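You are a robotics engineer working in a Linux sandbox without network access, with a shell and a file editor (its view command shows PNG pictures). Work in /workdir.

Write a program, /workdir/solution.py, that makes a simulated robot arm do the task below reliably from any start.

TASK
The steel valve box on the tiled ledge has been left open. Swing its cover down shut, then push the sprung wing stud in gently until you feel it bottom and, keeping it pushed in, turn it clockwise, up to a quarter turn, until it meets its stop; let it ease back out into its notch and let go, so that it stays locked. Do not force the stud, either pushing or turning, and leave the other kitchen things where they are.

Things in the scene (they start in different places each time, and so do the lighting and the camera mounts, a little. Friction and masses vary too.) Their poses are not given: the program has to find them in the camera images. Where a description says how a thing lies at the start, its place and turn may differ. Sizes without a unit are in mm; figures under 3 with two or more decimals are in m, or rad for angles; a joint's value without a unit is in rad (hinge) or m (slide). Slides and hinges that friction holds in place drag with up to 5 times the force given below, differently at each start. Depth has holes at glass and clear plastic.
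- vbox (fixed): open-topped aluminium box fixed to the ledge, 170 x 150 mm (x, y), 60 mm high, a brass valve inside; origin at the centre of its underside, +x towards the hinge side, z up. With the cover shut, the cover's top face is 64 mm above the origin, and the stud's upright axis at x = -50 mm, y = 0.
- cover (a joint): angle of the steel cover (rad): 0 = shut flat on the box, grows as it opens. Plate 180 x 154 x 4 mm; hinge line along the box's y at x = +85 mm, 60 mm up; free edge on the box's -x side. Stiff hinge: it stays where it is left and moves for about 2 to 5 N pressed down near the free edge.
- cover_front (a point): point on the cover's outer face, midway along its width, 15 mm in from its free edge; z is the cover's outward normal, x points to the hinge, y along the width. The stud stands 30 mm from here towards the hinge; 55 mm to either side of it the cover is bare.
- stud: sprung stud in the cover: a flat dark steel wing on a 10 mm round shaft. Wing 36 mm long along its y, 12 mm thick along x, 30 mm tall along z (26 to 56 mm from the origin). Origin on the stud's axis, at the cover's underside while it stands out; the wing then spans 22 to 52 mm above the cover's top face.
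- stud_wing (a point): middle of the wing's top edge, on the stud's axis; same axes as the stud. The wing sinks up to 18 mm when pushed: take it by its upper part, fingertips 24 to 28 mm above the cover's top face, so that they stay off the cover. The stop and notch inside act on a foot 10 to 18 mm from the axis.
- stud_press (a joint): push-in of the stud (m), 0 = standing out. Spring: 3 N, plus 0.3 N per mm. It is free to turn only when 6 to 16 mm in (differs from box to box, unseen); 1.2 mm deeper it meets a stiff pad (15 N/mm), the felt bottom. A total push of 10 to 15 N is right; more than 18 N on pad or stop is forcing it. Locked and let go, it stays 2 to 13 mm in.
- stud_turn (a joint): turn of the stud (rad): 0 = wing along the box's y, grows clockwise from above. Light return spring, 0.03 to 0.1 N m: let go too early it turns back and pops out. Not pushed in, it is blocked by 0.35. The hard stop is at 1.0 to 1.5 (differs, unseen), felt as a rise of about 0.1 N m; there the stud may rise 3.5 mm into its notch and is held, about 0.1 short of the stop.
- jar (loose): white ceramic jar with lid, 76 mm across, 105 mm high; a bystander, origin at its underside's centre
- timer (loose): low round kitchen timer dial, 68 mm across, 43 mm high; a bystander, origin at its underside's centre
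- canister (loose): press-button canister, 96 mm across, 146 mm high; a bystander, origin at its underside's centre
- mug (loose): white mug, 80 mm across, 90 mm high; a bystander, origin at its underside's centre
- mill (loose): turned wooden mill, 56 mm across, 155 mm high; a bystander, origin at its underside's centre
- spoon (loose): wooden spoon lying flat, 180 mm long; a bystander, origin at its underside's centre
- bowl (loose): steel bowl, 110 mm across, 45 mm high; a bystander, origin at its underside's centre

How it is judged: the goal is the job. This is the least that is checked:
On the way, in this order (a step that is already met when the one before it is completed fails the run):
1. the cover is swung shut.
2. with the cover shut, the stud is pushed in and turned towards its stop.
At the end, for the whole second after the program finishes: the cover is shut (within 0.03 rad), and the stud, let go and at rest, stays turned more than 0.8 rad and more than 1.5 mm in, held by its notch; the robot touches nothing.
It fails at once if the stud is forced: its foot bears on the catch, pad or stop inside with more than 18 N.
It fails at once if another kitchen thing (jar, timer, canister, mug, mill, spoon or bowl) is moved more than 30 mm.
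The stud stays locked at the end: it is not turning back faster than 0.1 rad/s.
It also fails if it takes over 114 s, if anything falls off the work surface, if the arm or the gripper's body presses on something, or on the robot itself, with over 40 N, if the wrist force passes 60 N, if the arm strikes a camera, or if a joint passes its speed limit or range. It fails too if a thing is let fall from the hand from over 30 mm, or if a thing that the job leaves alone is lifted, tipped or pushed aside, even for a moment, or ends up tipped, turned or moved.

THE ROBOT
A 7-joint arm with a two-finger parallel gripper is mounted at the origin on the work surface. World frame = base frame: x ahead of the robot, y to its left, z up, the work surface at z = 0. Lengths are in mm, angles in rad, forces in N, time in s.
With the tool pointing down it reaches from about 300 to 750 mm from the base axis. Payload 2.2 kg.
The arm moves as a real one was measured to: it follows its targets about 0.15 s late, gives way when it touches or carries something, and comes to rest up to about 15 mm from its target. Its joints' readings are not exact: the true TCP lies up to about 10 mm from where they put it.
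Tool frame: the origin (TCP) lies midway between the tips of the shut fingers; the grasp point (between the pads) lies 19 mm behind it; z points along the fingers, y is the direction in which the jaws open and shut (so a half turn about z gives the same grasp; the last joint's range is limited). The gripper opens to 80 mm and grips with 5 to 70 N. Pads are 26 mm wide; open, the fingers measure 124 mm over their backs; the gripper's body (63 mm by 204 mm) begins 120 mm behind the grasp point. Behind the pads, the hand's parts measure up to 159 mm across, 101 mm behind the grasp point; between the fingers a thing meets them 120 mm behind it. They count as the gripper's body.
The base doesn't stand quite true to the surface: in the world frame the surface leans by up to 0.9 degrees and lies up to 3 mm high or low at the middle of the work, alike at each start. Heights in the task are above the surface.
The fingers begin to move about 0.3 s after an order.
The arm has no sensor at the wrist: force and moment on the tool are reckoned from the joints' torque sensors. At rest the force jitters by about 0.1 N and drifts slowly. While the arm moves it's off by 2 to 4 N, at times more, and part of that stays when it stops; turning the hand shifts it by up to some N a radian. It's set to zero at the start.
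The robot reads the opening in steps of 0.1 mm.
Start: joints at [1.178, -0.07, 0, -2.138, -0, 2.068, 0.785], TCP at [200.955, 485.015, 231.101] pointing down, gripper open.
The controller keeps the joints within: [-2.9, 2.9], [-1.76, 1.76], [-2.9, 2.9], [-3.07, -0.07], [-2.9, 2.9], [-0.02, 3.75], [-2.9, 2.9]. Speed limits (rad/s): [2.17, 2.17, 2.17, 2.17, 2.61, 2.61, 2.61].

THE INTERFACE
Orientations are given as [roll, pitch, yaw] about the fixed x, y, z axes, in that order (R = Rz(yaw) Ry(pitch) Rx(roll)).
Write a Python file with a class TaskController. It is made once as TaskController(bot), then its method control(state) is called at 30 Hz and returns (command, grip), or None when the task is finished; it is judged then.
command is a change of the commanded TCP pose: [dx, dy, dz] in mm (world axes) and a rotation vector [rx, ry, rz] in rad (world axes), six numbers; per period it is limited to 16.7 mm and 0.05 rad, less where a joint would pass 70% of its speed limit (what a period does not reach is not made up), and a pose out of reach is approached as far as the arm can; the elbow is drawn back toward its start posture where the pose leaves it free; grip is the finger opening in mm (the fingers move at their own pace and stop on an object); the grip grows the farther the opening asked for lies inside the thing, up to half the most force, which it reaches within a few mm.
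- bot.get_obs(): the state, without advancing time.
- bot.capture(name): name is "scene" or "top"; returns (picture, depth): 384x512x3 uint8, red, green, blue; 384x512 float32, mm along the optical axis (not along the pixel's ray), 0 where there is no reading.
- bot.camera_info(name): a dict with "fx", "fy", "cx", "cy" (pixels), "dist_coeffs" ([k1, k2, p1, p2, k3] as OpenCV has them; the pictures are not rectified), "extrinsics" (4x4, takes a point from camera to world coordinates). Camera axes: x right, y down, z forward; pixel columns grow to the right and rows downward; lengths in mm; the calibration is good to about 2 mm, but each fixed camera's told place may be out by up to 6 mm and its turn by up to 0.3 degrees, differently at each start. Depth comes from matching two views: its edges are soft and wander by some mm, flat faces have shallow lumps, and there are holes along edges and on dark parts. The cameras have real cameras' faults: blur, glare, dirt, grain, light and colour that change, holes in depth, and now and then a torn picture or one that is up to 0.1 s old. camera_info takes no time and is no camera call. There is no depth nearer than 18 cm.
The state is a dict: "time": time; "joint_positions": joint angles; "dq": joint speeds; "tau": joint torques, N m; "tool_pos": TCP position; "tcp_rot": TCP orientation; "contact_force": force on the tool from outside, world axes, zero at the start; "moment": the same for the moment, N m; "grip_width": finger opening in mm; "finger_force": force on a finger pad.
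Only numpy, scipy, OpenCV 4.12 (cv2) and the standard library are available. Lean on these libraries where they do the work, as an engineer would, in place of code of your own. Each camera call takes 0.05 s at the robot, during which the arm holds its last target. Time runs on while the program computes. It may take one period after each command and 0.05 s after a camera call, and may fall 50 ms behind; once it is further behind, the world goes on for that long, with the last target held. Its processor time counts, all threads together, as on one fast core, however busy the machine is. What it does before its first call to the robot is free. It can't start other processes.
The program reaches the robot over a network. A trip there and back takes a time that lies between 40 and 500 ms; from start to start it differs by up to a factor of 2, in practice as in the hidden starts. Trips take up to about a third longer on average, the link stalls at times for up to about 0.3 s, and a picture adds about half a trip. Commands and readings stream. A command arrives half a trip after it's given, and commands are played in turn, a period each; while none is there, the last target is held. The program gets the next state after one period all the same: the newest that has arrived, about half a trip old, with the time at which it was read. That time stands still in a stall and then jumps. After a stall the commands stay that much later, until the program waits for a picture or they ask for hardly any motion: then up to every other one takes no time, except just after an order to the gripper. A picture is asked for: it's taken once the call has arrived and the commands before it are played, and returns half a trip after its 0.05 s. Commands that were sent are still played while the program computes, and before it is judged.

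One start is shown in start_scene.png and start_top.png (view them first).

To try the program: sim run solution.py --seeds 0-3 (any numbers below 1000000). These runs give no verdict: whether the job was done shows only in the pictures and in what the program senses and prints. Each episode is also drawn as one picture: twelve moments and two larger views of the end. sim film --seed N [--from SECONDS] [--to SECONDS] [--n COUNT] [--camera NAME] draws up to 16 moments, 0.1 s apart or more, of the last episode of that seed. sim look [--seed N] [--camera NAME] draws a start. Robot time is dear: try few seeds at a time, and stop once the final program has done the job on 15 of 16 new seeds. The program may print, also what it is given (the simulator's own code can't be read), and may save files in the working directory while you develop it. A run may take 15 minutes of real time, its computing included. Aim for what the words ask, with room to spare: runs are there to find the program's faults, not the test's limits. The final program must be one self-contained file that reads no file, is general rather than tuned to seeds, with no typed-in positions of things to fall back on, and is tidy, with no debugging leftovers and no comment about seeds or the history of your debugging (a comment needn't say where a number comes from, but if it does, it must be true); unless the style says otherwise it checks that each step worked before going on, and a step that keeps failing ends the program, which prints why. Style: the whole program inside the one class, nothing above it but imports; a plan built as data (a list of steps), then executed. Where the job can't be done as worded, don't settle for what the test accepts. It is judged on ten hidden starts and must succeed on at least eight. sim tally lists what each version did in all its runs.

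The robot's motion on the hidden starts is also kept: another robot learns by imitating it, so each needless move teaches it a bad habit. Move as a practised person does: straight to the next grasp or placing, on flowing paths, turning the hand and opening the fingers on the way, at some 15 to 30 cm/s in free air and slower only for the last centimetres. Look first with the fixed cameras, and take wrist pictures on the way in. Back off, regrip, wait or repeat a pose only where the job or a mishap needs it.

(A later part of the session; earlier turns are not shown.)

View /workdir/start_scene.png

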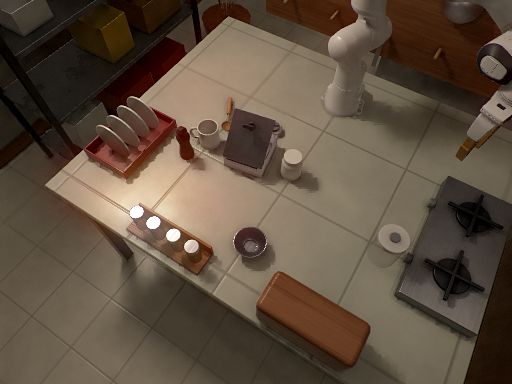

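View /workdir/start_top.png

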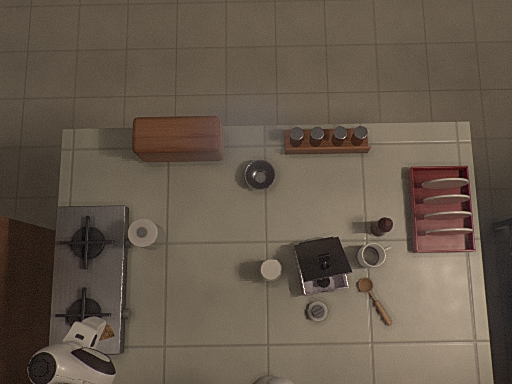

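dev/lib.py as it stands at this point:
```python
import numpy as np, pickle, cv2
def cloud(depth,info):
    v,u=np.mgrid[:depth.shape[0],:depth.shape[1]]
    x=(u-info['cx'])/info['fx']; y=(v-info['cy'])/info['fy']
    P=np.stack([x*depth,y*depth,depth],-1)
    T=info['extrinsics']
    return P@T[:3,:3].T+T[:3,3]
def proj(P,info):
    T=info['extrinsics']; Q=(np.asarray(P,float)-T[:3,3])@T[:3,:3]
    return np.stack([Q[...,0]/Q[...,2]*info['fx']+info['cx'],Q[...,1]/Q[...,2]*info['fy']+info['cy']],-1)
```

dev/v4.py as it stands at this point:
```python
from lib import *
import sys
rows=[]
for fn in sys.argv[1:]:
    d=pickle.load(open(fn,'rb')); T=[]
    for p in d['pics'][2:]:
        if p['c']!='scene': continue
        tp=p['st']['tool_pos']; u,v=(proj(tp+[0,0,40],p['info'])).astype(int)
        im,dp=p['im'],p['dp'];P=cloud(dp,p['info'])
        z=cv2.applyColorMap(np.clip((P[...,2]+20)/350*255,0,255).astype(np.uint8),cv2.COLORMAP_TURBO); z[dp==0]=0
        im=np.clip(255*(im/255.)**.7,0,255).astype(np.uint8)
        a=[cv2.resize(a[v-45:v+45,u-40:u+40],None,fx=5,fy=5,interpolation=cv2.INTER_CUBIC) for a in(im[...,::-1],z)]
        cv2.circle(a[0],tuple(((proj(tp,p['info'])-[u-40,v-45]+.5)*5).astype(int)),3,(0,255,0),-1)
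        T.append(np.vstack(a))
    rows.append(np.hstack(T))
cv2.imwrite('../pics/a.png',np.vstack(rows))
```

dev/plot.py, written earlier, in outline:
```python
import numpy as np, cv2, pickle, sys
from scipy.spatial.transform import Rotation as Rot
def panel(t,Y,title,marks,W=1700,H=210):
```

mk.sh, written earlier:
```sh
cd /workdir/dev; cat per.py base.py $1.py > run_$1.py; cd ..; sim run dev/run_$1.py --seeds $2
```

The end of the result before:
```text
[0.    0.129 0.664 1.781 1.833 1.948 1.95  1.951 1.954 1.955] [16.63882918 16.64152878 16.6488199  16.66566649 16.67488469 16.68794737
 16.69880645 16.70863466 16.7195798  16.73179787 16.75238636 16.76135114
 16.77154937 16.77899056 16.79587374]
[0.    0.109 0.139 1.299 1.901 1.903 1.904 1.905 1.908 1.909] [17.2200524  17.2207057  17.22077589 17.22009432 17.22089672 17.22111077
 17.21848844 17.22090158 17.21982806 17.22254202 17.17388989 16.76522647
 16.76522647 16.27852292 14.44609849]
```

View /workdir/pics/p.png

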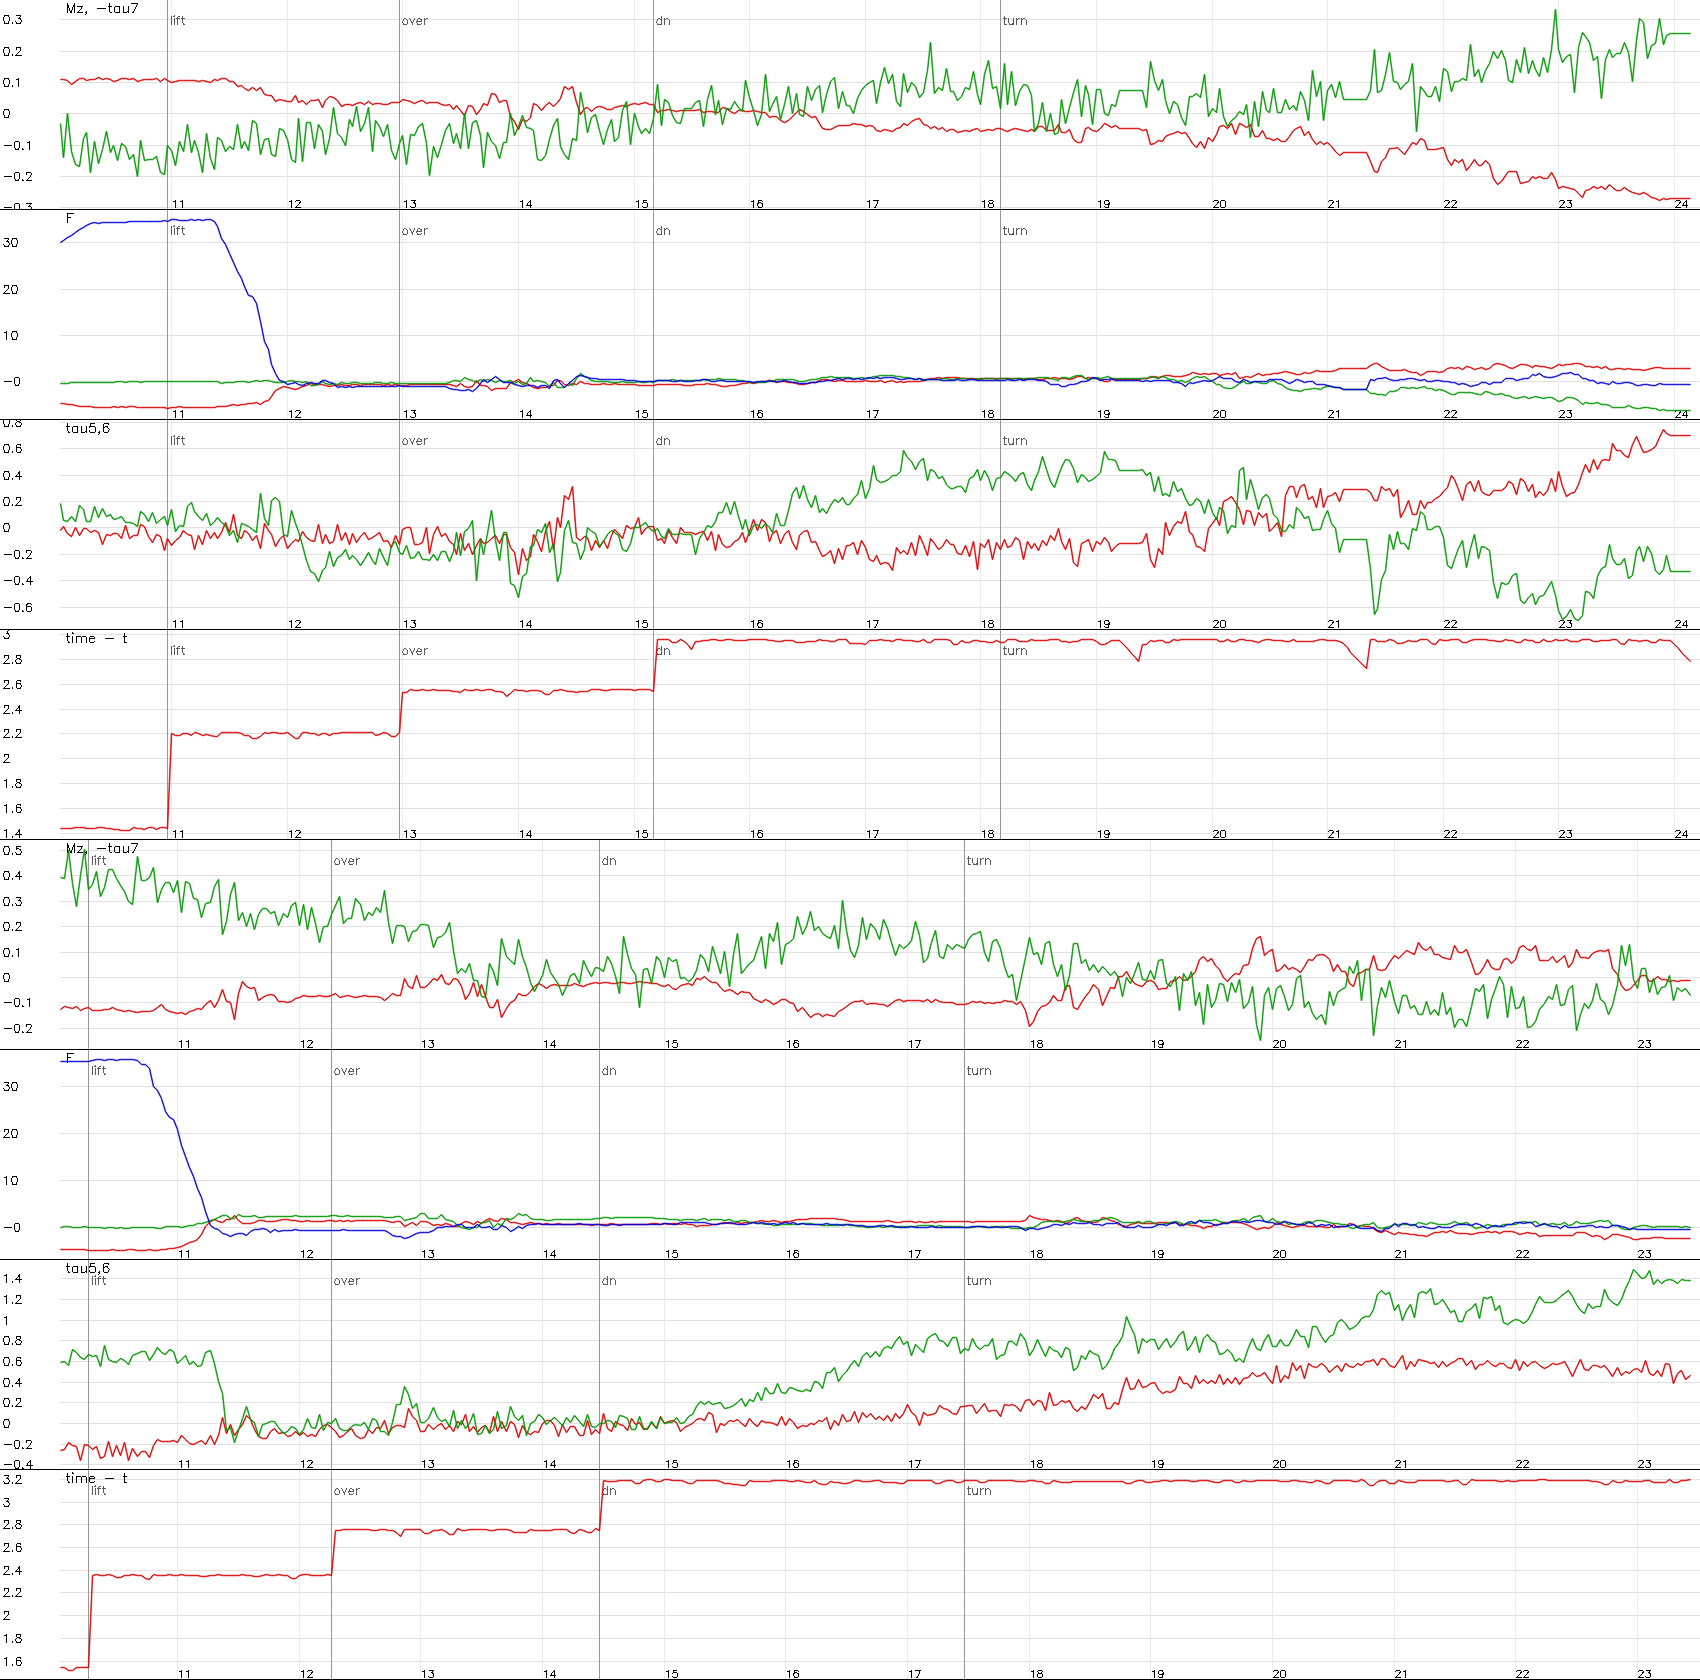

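```bash
cd /workdir/dev; cat > v5.py <<'E'
from lib import *
from scipy.spatial.transform import Rotation as Rot
T=[]
for fn,j in(('../data/e1_593.pkl',-1),('../data/e1_588.pkl',-1),('../data/e1_588.pkl',-2)):
    d=pickle.load(open(fn,'rb')); p=d['pics'][j]; st=p['st']; R=Rot.from_euler('xyz',st['tcp_rot']).as_matrix()
    eye=R.T@(p['info']['extrinsics'][:3,3]-st['tool_pos']); print(eye, st['tool_pos'])
    zz,yy=np.mgrid[-150:30:.25,-80:80:.25]
    P=np.stack([0*zz+13*np.sign(eye[0]),-yy,zz],-1)@R.T+st['tool_pos']
    uv=proj(P,p['info']).astype(np.float32)
    a=cv2.remap(p['im'][...,::-1].copy(),uv[...,0],uv[...,1],cv2.INTER_CUBIC); a=np.clip(255*(a/255.)**.7,0,255).astype(np.uint8)
    lab=cv2.cvtColor(p['im'],cv2.COLOR_RGB2LAB).astype(np.float32)
    f=p['im'].astype(np.float32); o=(f[...,0]-f[...,2])/(f[...,0]+f[...,2]+10)
    b=cv2.remap(o,uv[...,0],uv[...,1],cv2.INTER_CUBIC); b=cv2.cvtColor(np.clip(b*500,0,255).astype(np.uint8),cv2.COLOR_GRAY2BGR)
    for im in (a,b):
      for g in range(0,720,80): im[g+40,::4]=(0,255,0)
      for g in range(0,640,80): im[::4,g]=(0,255,0)
      cv2.circle(im,(320,600),4,(0,0,255),-1)
    T.append(np.vstack([a,b]))
cv2.imwrite('../pics/a.png',np.hstack(T))
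E
python3 v5.py
```

View /workdir/pics/a.png

```text
[  634.7910263      7.95936692 -1019.1140253 ] [541.86381053 165.87590762 124.26766213]
[  498.66805303  -523.14228812 -1052.24858908] [538.63893583 -61.21063072 123.90403406]
[  565.09974029   472.58351551 -1030.3906308 ] [542.32450095 -60.15601129 133.33053499]
```

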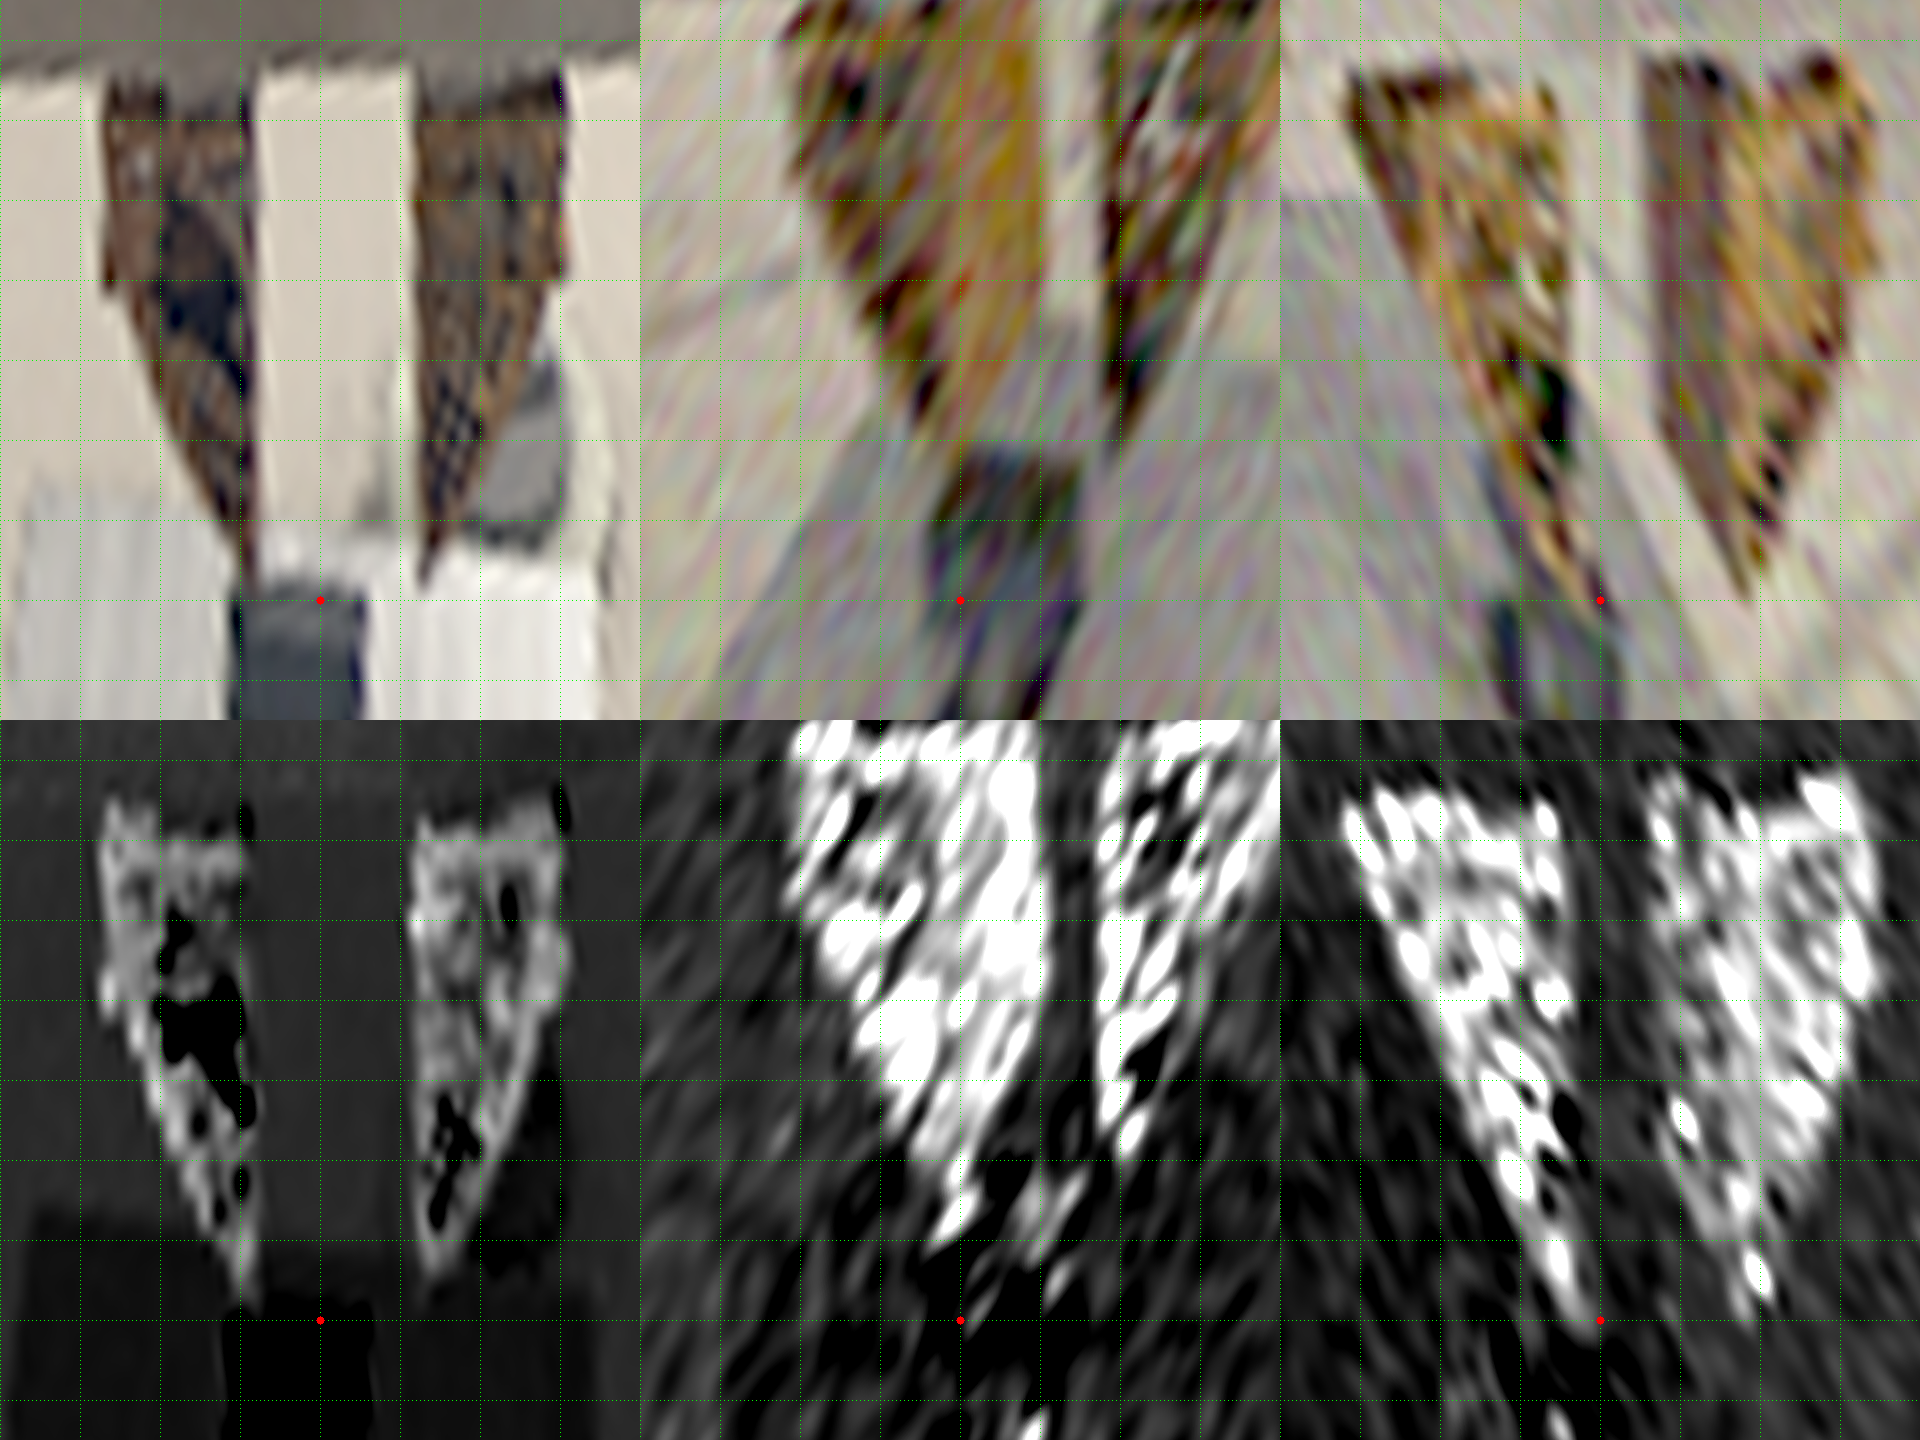

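```bash
cd /workdir/dev; cat >> base.py <<'E'
    def settle(s,p,R,n=3):
        for i in range(n):
            yield from s.wait(.7)
            e=p-s.st['tool_pos']; r=R*Rot.from_euler('xyz',s.st['tcp_rot']).inv()
            yield from s.go(s.p+e,r*s.R,.3)
        yield from s.wait(.7)
    def shut(s):
        s.look(); b=s.box; eye=s.pics[0]['info']['extrinsics'][:3,3]
        at=lambda a,h=0,w=55: s.cover_pts([*b[:3],a],[158,w,h])
        az=np.arctan2(*(eye-at(0))[1::-1]); R=s.down(az)
        s.grip=0
        p=at(b[3],20); 
        s.mark('go'); yield from s.go(np.r_[p[:2],240],R,2.5)
        yield from s.go(p,R,.8)
        s.mark('close'); yield from s.go(at(b[3]),R,.4,True)
        a=b[3]
        while a>-0.25:
            a-=60/150/30*(1 if a>0.1 else .3)
            yield at(max(a,0))+[0,0,min(a,0)*150],R
            if s.st['finger_force']>6: break
        s.mark('hold'); yield from s.wait(.5); s.snap('scene'); s.zc=s.st['tool_pos'][2]; print('zc',s.zc)
E
cat > e2.py <<'E'
class TaskController(Base):
    NAME='e2'
    def run(s):
        yield from s.shut()
        b=s.extra['qs'][0]; R=s.down(b[2]+np.pi/2)
        p=s.cover_pts([*b[:3],0],[135,0,0])+[3,-4,0]; p[2]=s.zc+26
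        s.mark('lift'); yield from s.go(np.r_[s.p[:2],s.zc+65],s.R,.7); s.grip=40
        yield from s.go(p+[0,0,40],R,1.5); yield from s.go(p,R,.7); yield from s.settle(p,R,2); s.snap('scene')
        s.mark('grip')
        for g in(13,12,11,10.5,10):
            s.grip=g; yield from s.wait(.9)
        s.mark('push'); f0=s.st['contact_force'][2]
        while s.st['contact_force'][2]-f0<11 and s.p[2]>p[2]-40: yield s.p-[0,0,4/30],s.R
        yield from s.wait(1)
        s.mark('turn'); a=0; W=[]
        while a<1.6:
            w=(.3 if a<.9 else .08)/30; a+=w; W.append(s.st['grip_width'])
            yield s.p,Rot.from_rotvec([0,0,-w])*s.R
            if a>1 and W[-1]>W[-30]+.35: break
        s.mark('stop'); yield from s.wait(1.5); s.snap('scene')
        s.mark('ease'); yield from s.go(s.p+[0,0,14],s.R,2,True); yield from s.wait(1)
        s.mark('open'); s.grip=40; yield from s.wait(1.5); yield from s.go(s.p+[0,0,60],s.R,1); yield from s.wait(.5); s.snap('scene')
E
sh mk.sh e2 1; python3 plot.py ../data/e2_593.pkl 8; python3 v4.py ../data/e2_593.pkl
```

View /workdir/pics/p.png

View /workdir/pics/a.png

```text
seed 1: ran (46.13 s, 0.05 s of it while the program computed)
  peaks (forces smoothed over 0.04 s; joint_speed as a share of its limit): {'wrist_N': 20.98, 'joint_speed': 0.62}
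  printed:
    scene [5.94994e+02 1.64101e+02 8.80000e-02 4.71000e-01 6.80000e-01] 0.9736842105263158 [-1.33163228e-02 -4.53098114e-04 -1.78404358e+00]
    top [5.91531e+02 1.73224e+02 6.50000e-02 4.39000e-01 1.82600e+00] 0.881578947368421 [-1.52790343e-02  8.54987711e-04  1.67322225e+01]
    zc 65.69694768139574
    saved e2 593
seed 1 drawn, picture: /workdir/pics/film_7_1.png
1 run
```

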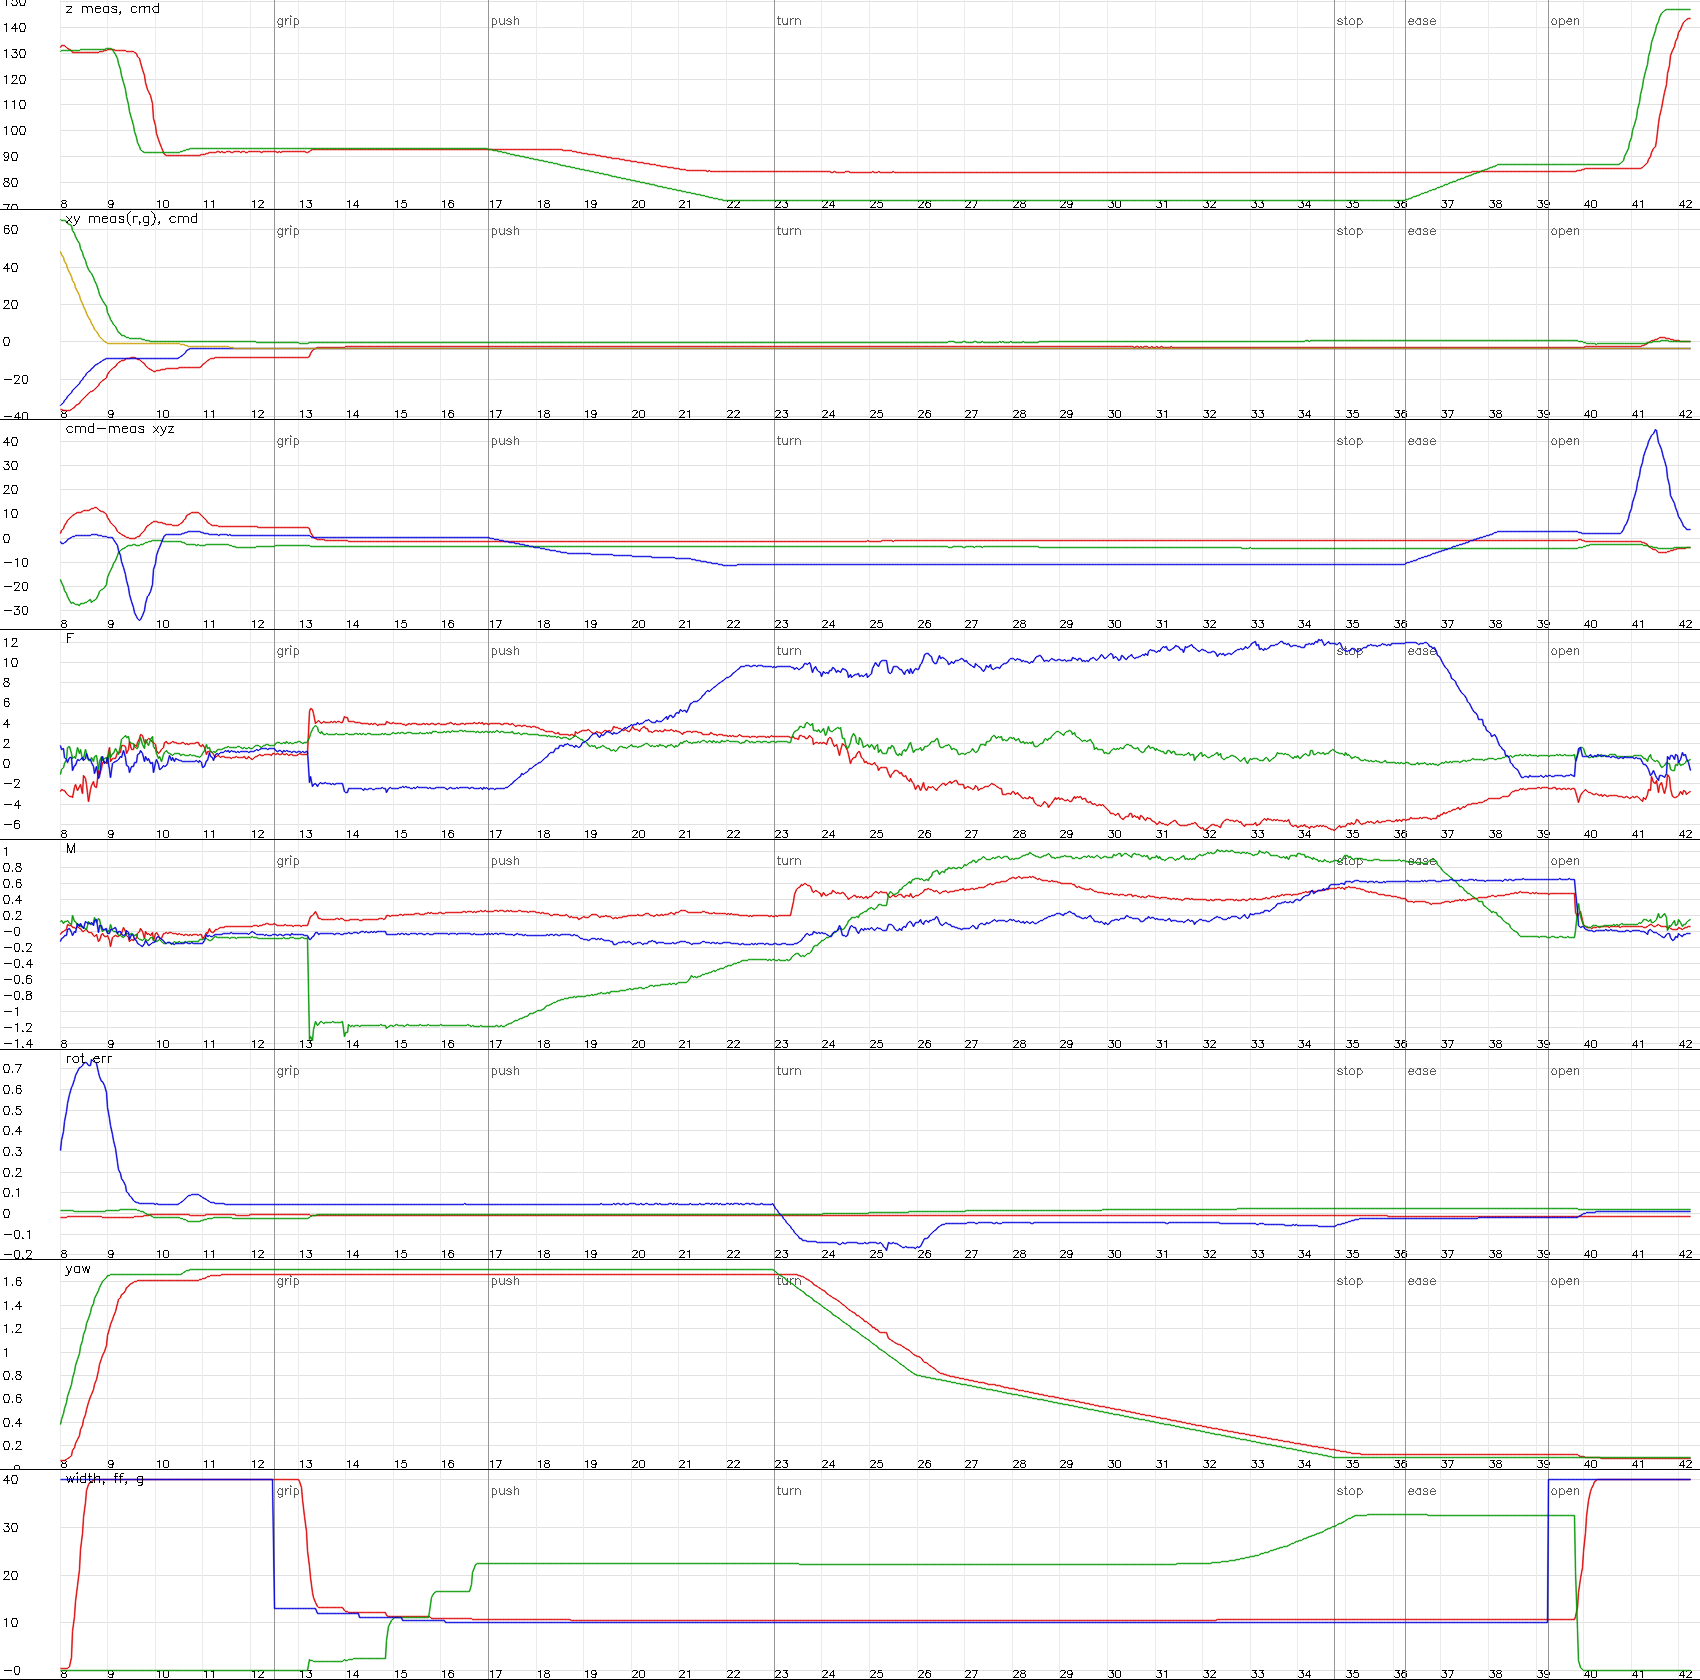

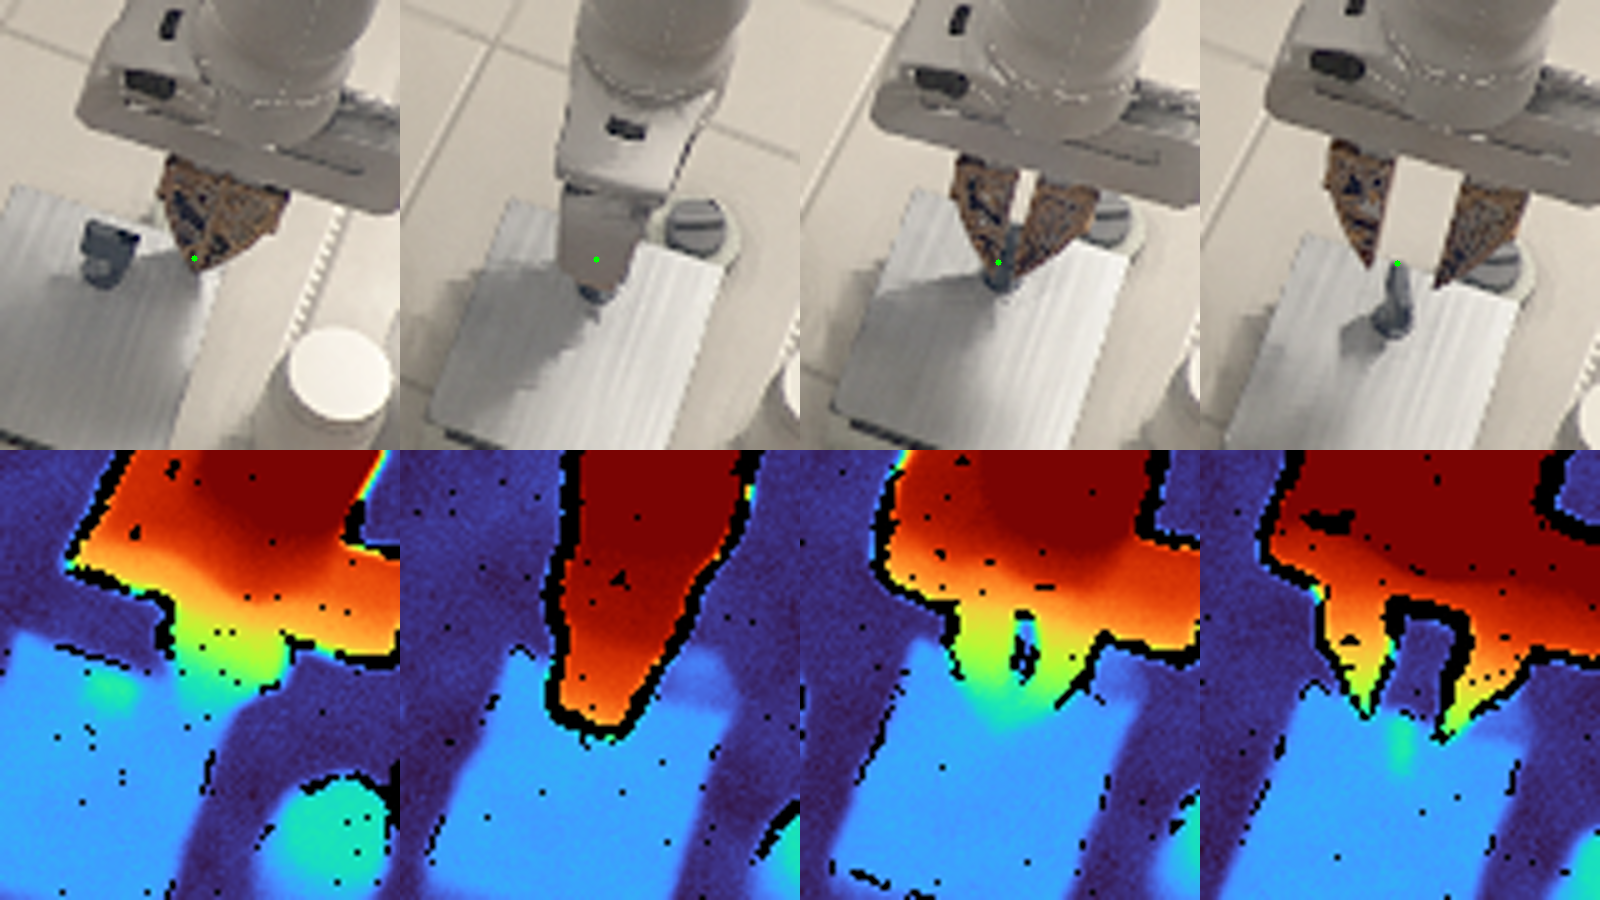

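```bash
cd /workdir/dev; cat > p3.py <<'E'
from plot import *
d,A=load(sys.argv[1]); t=A['t']; m=[(n,i/30) for n,i in d['marks']]; M=dict(d['marks'])
k=(t>=float(sys.argv[2]))&(t<=float(sys.argv[3]))
yaw=A['R'].as_euler('xyz')[:,2]; cy=A['CR'].as_euler('xyz')[:,2]; i=M['turn']
ff=A['finger_force']
ps=[(np.c_[yaw[i]-yaw,cy[i]-cy],'turn'),(ff,'ff'),(np.clip(ff-ff[i],-.5,.5),'ff zoom'),(A['grip_width'].clip(0,14),'w'),(A['moment'][:,2],'Mz'),(A['tool_pos']-A['tool_pos'][i],'pos'),(A['contact_force'],'F'),(A['dq'][:,6],'dq7')]
cv2.imwrite('/workdir/pics/p.png',np.vstack([panel(t[k],y[k],n,m) for y,n in ps]))
E
python3 p3.py ../data/e2_593.pkl 16.8 39.6
```

View /workdir/pics/p.png

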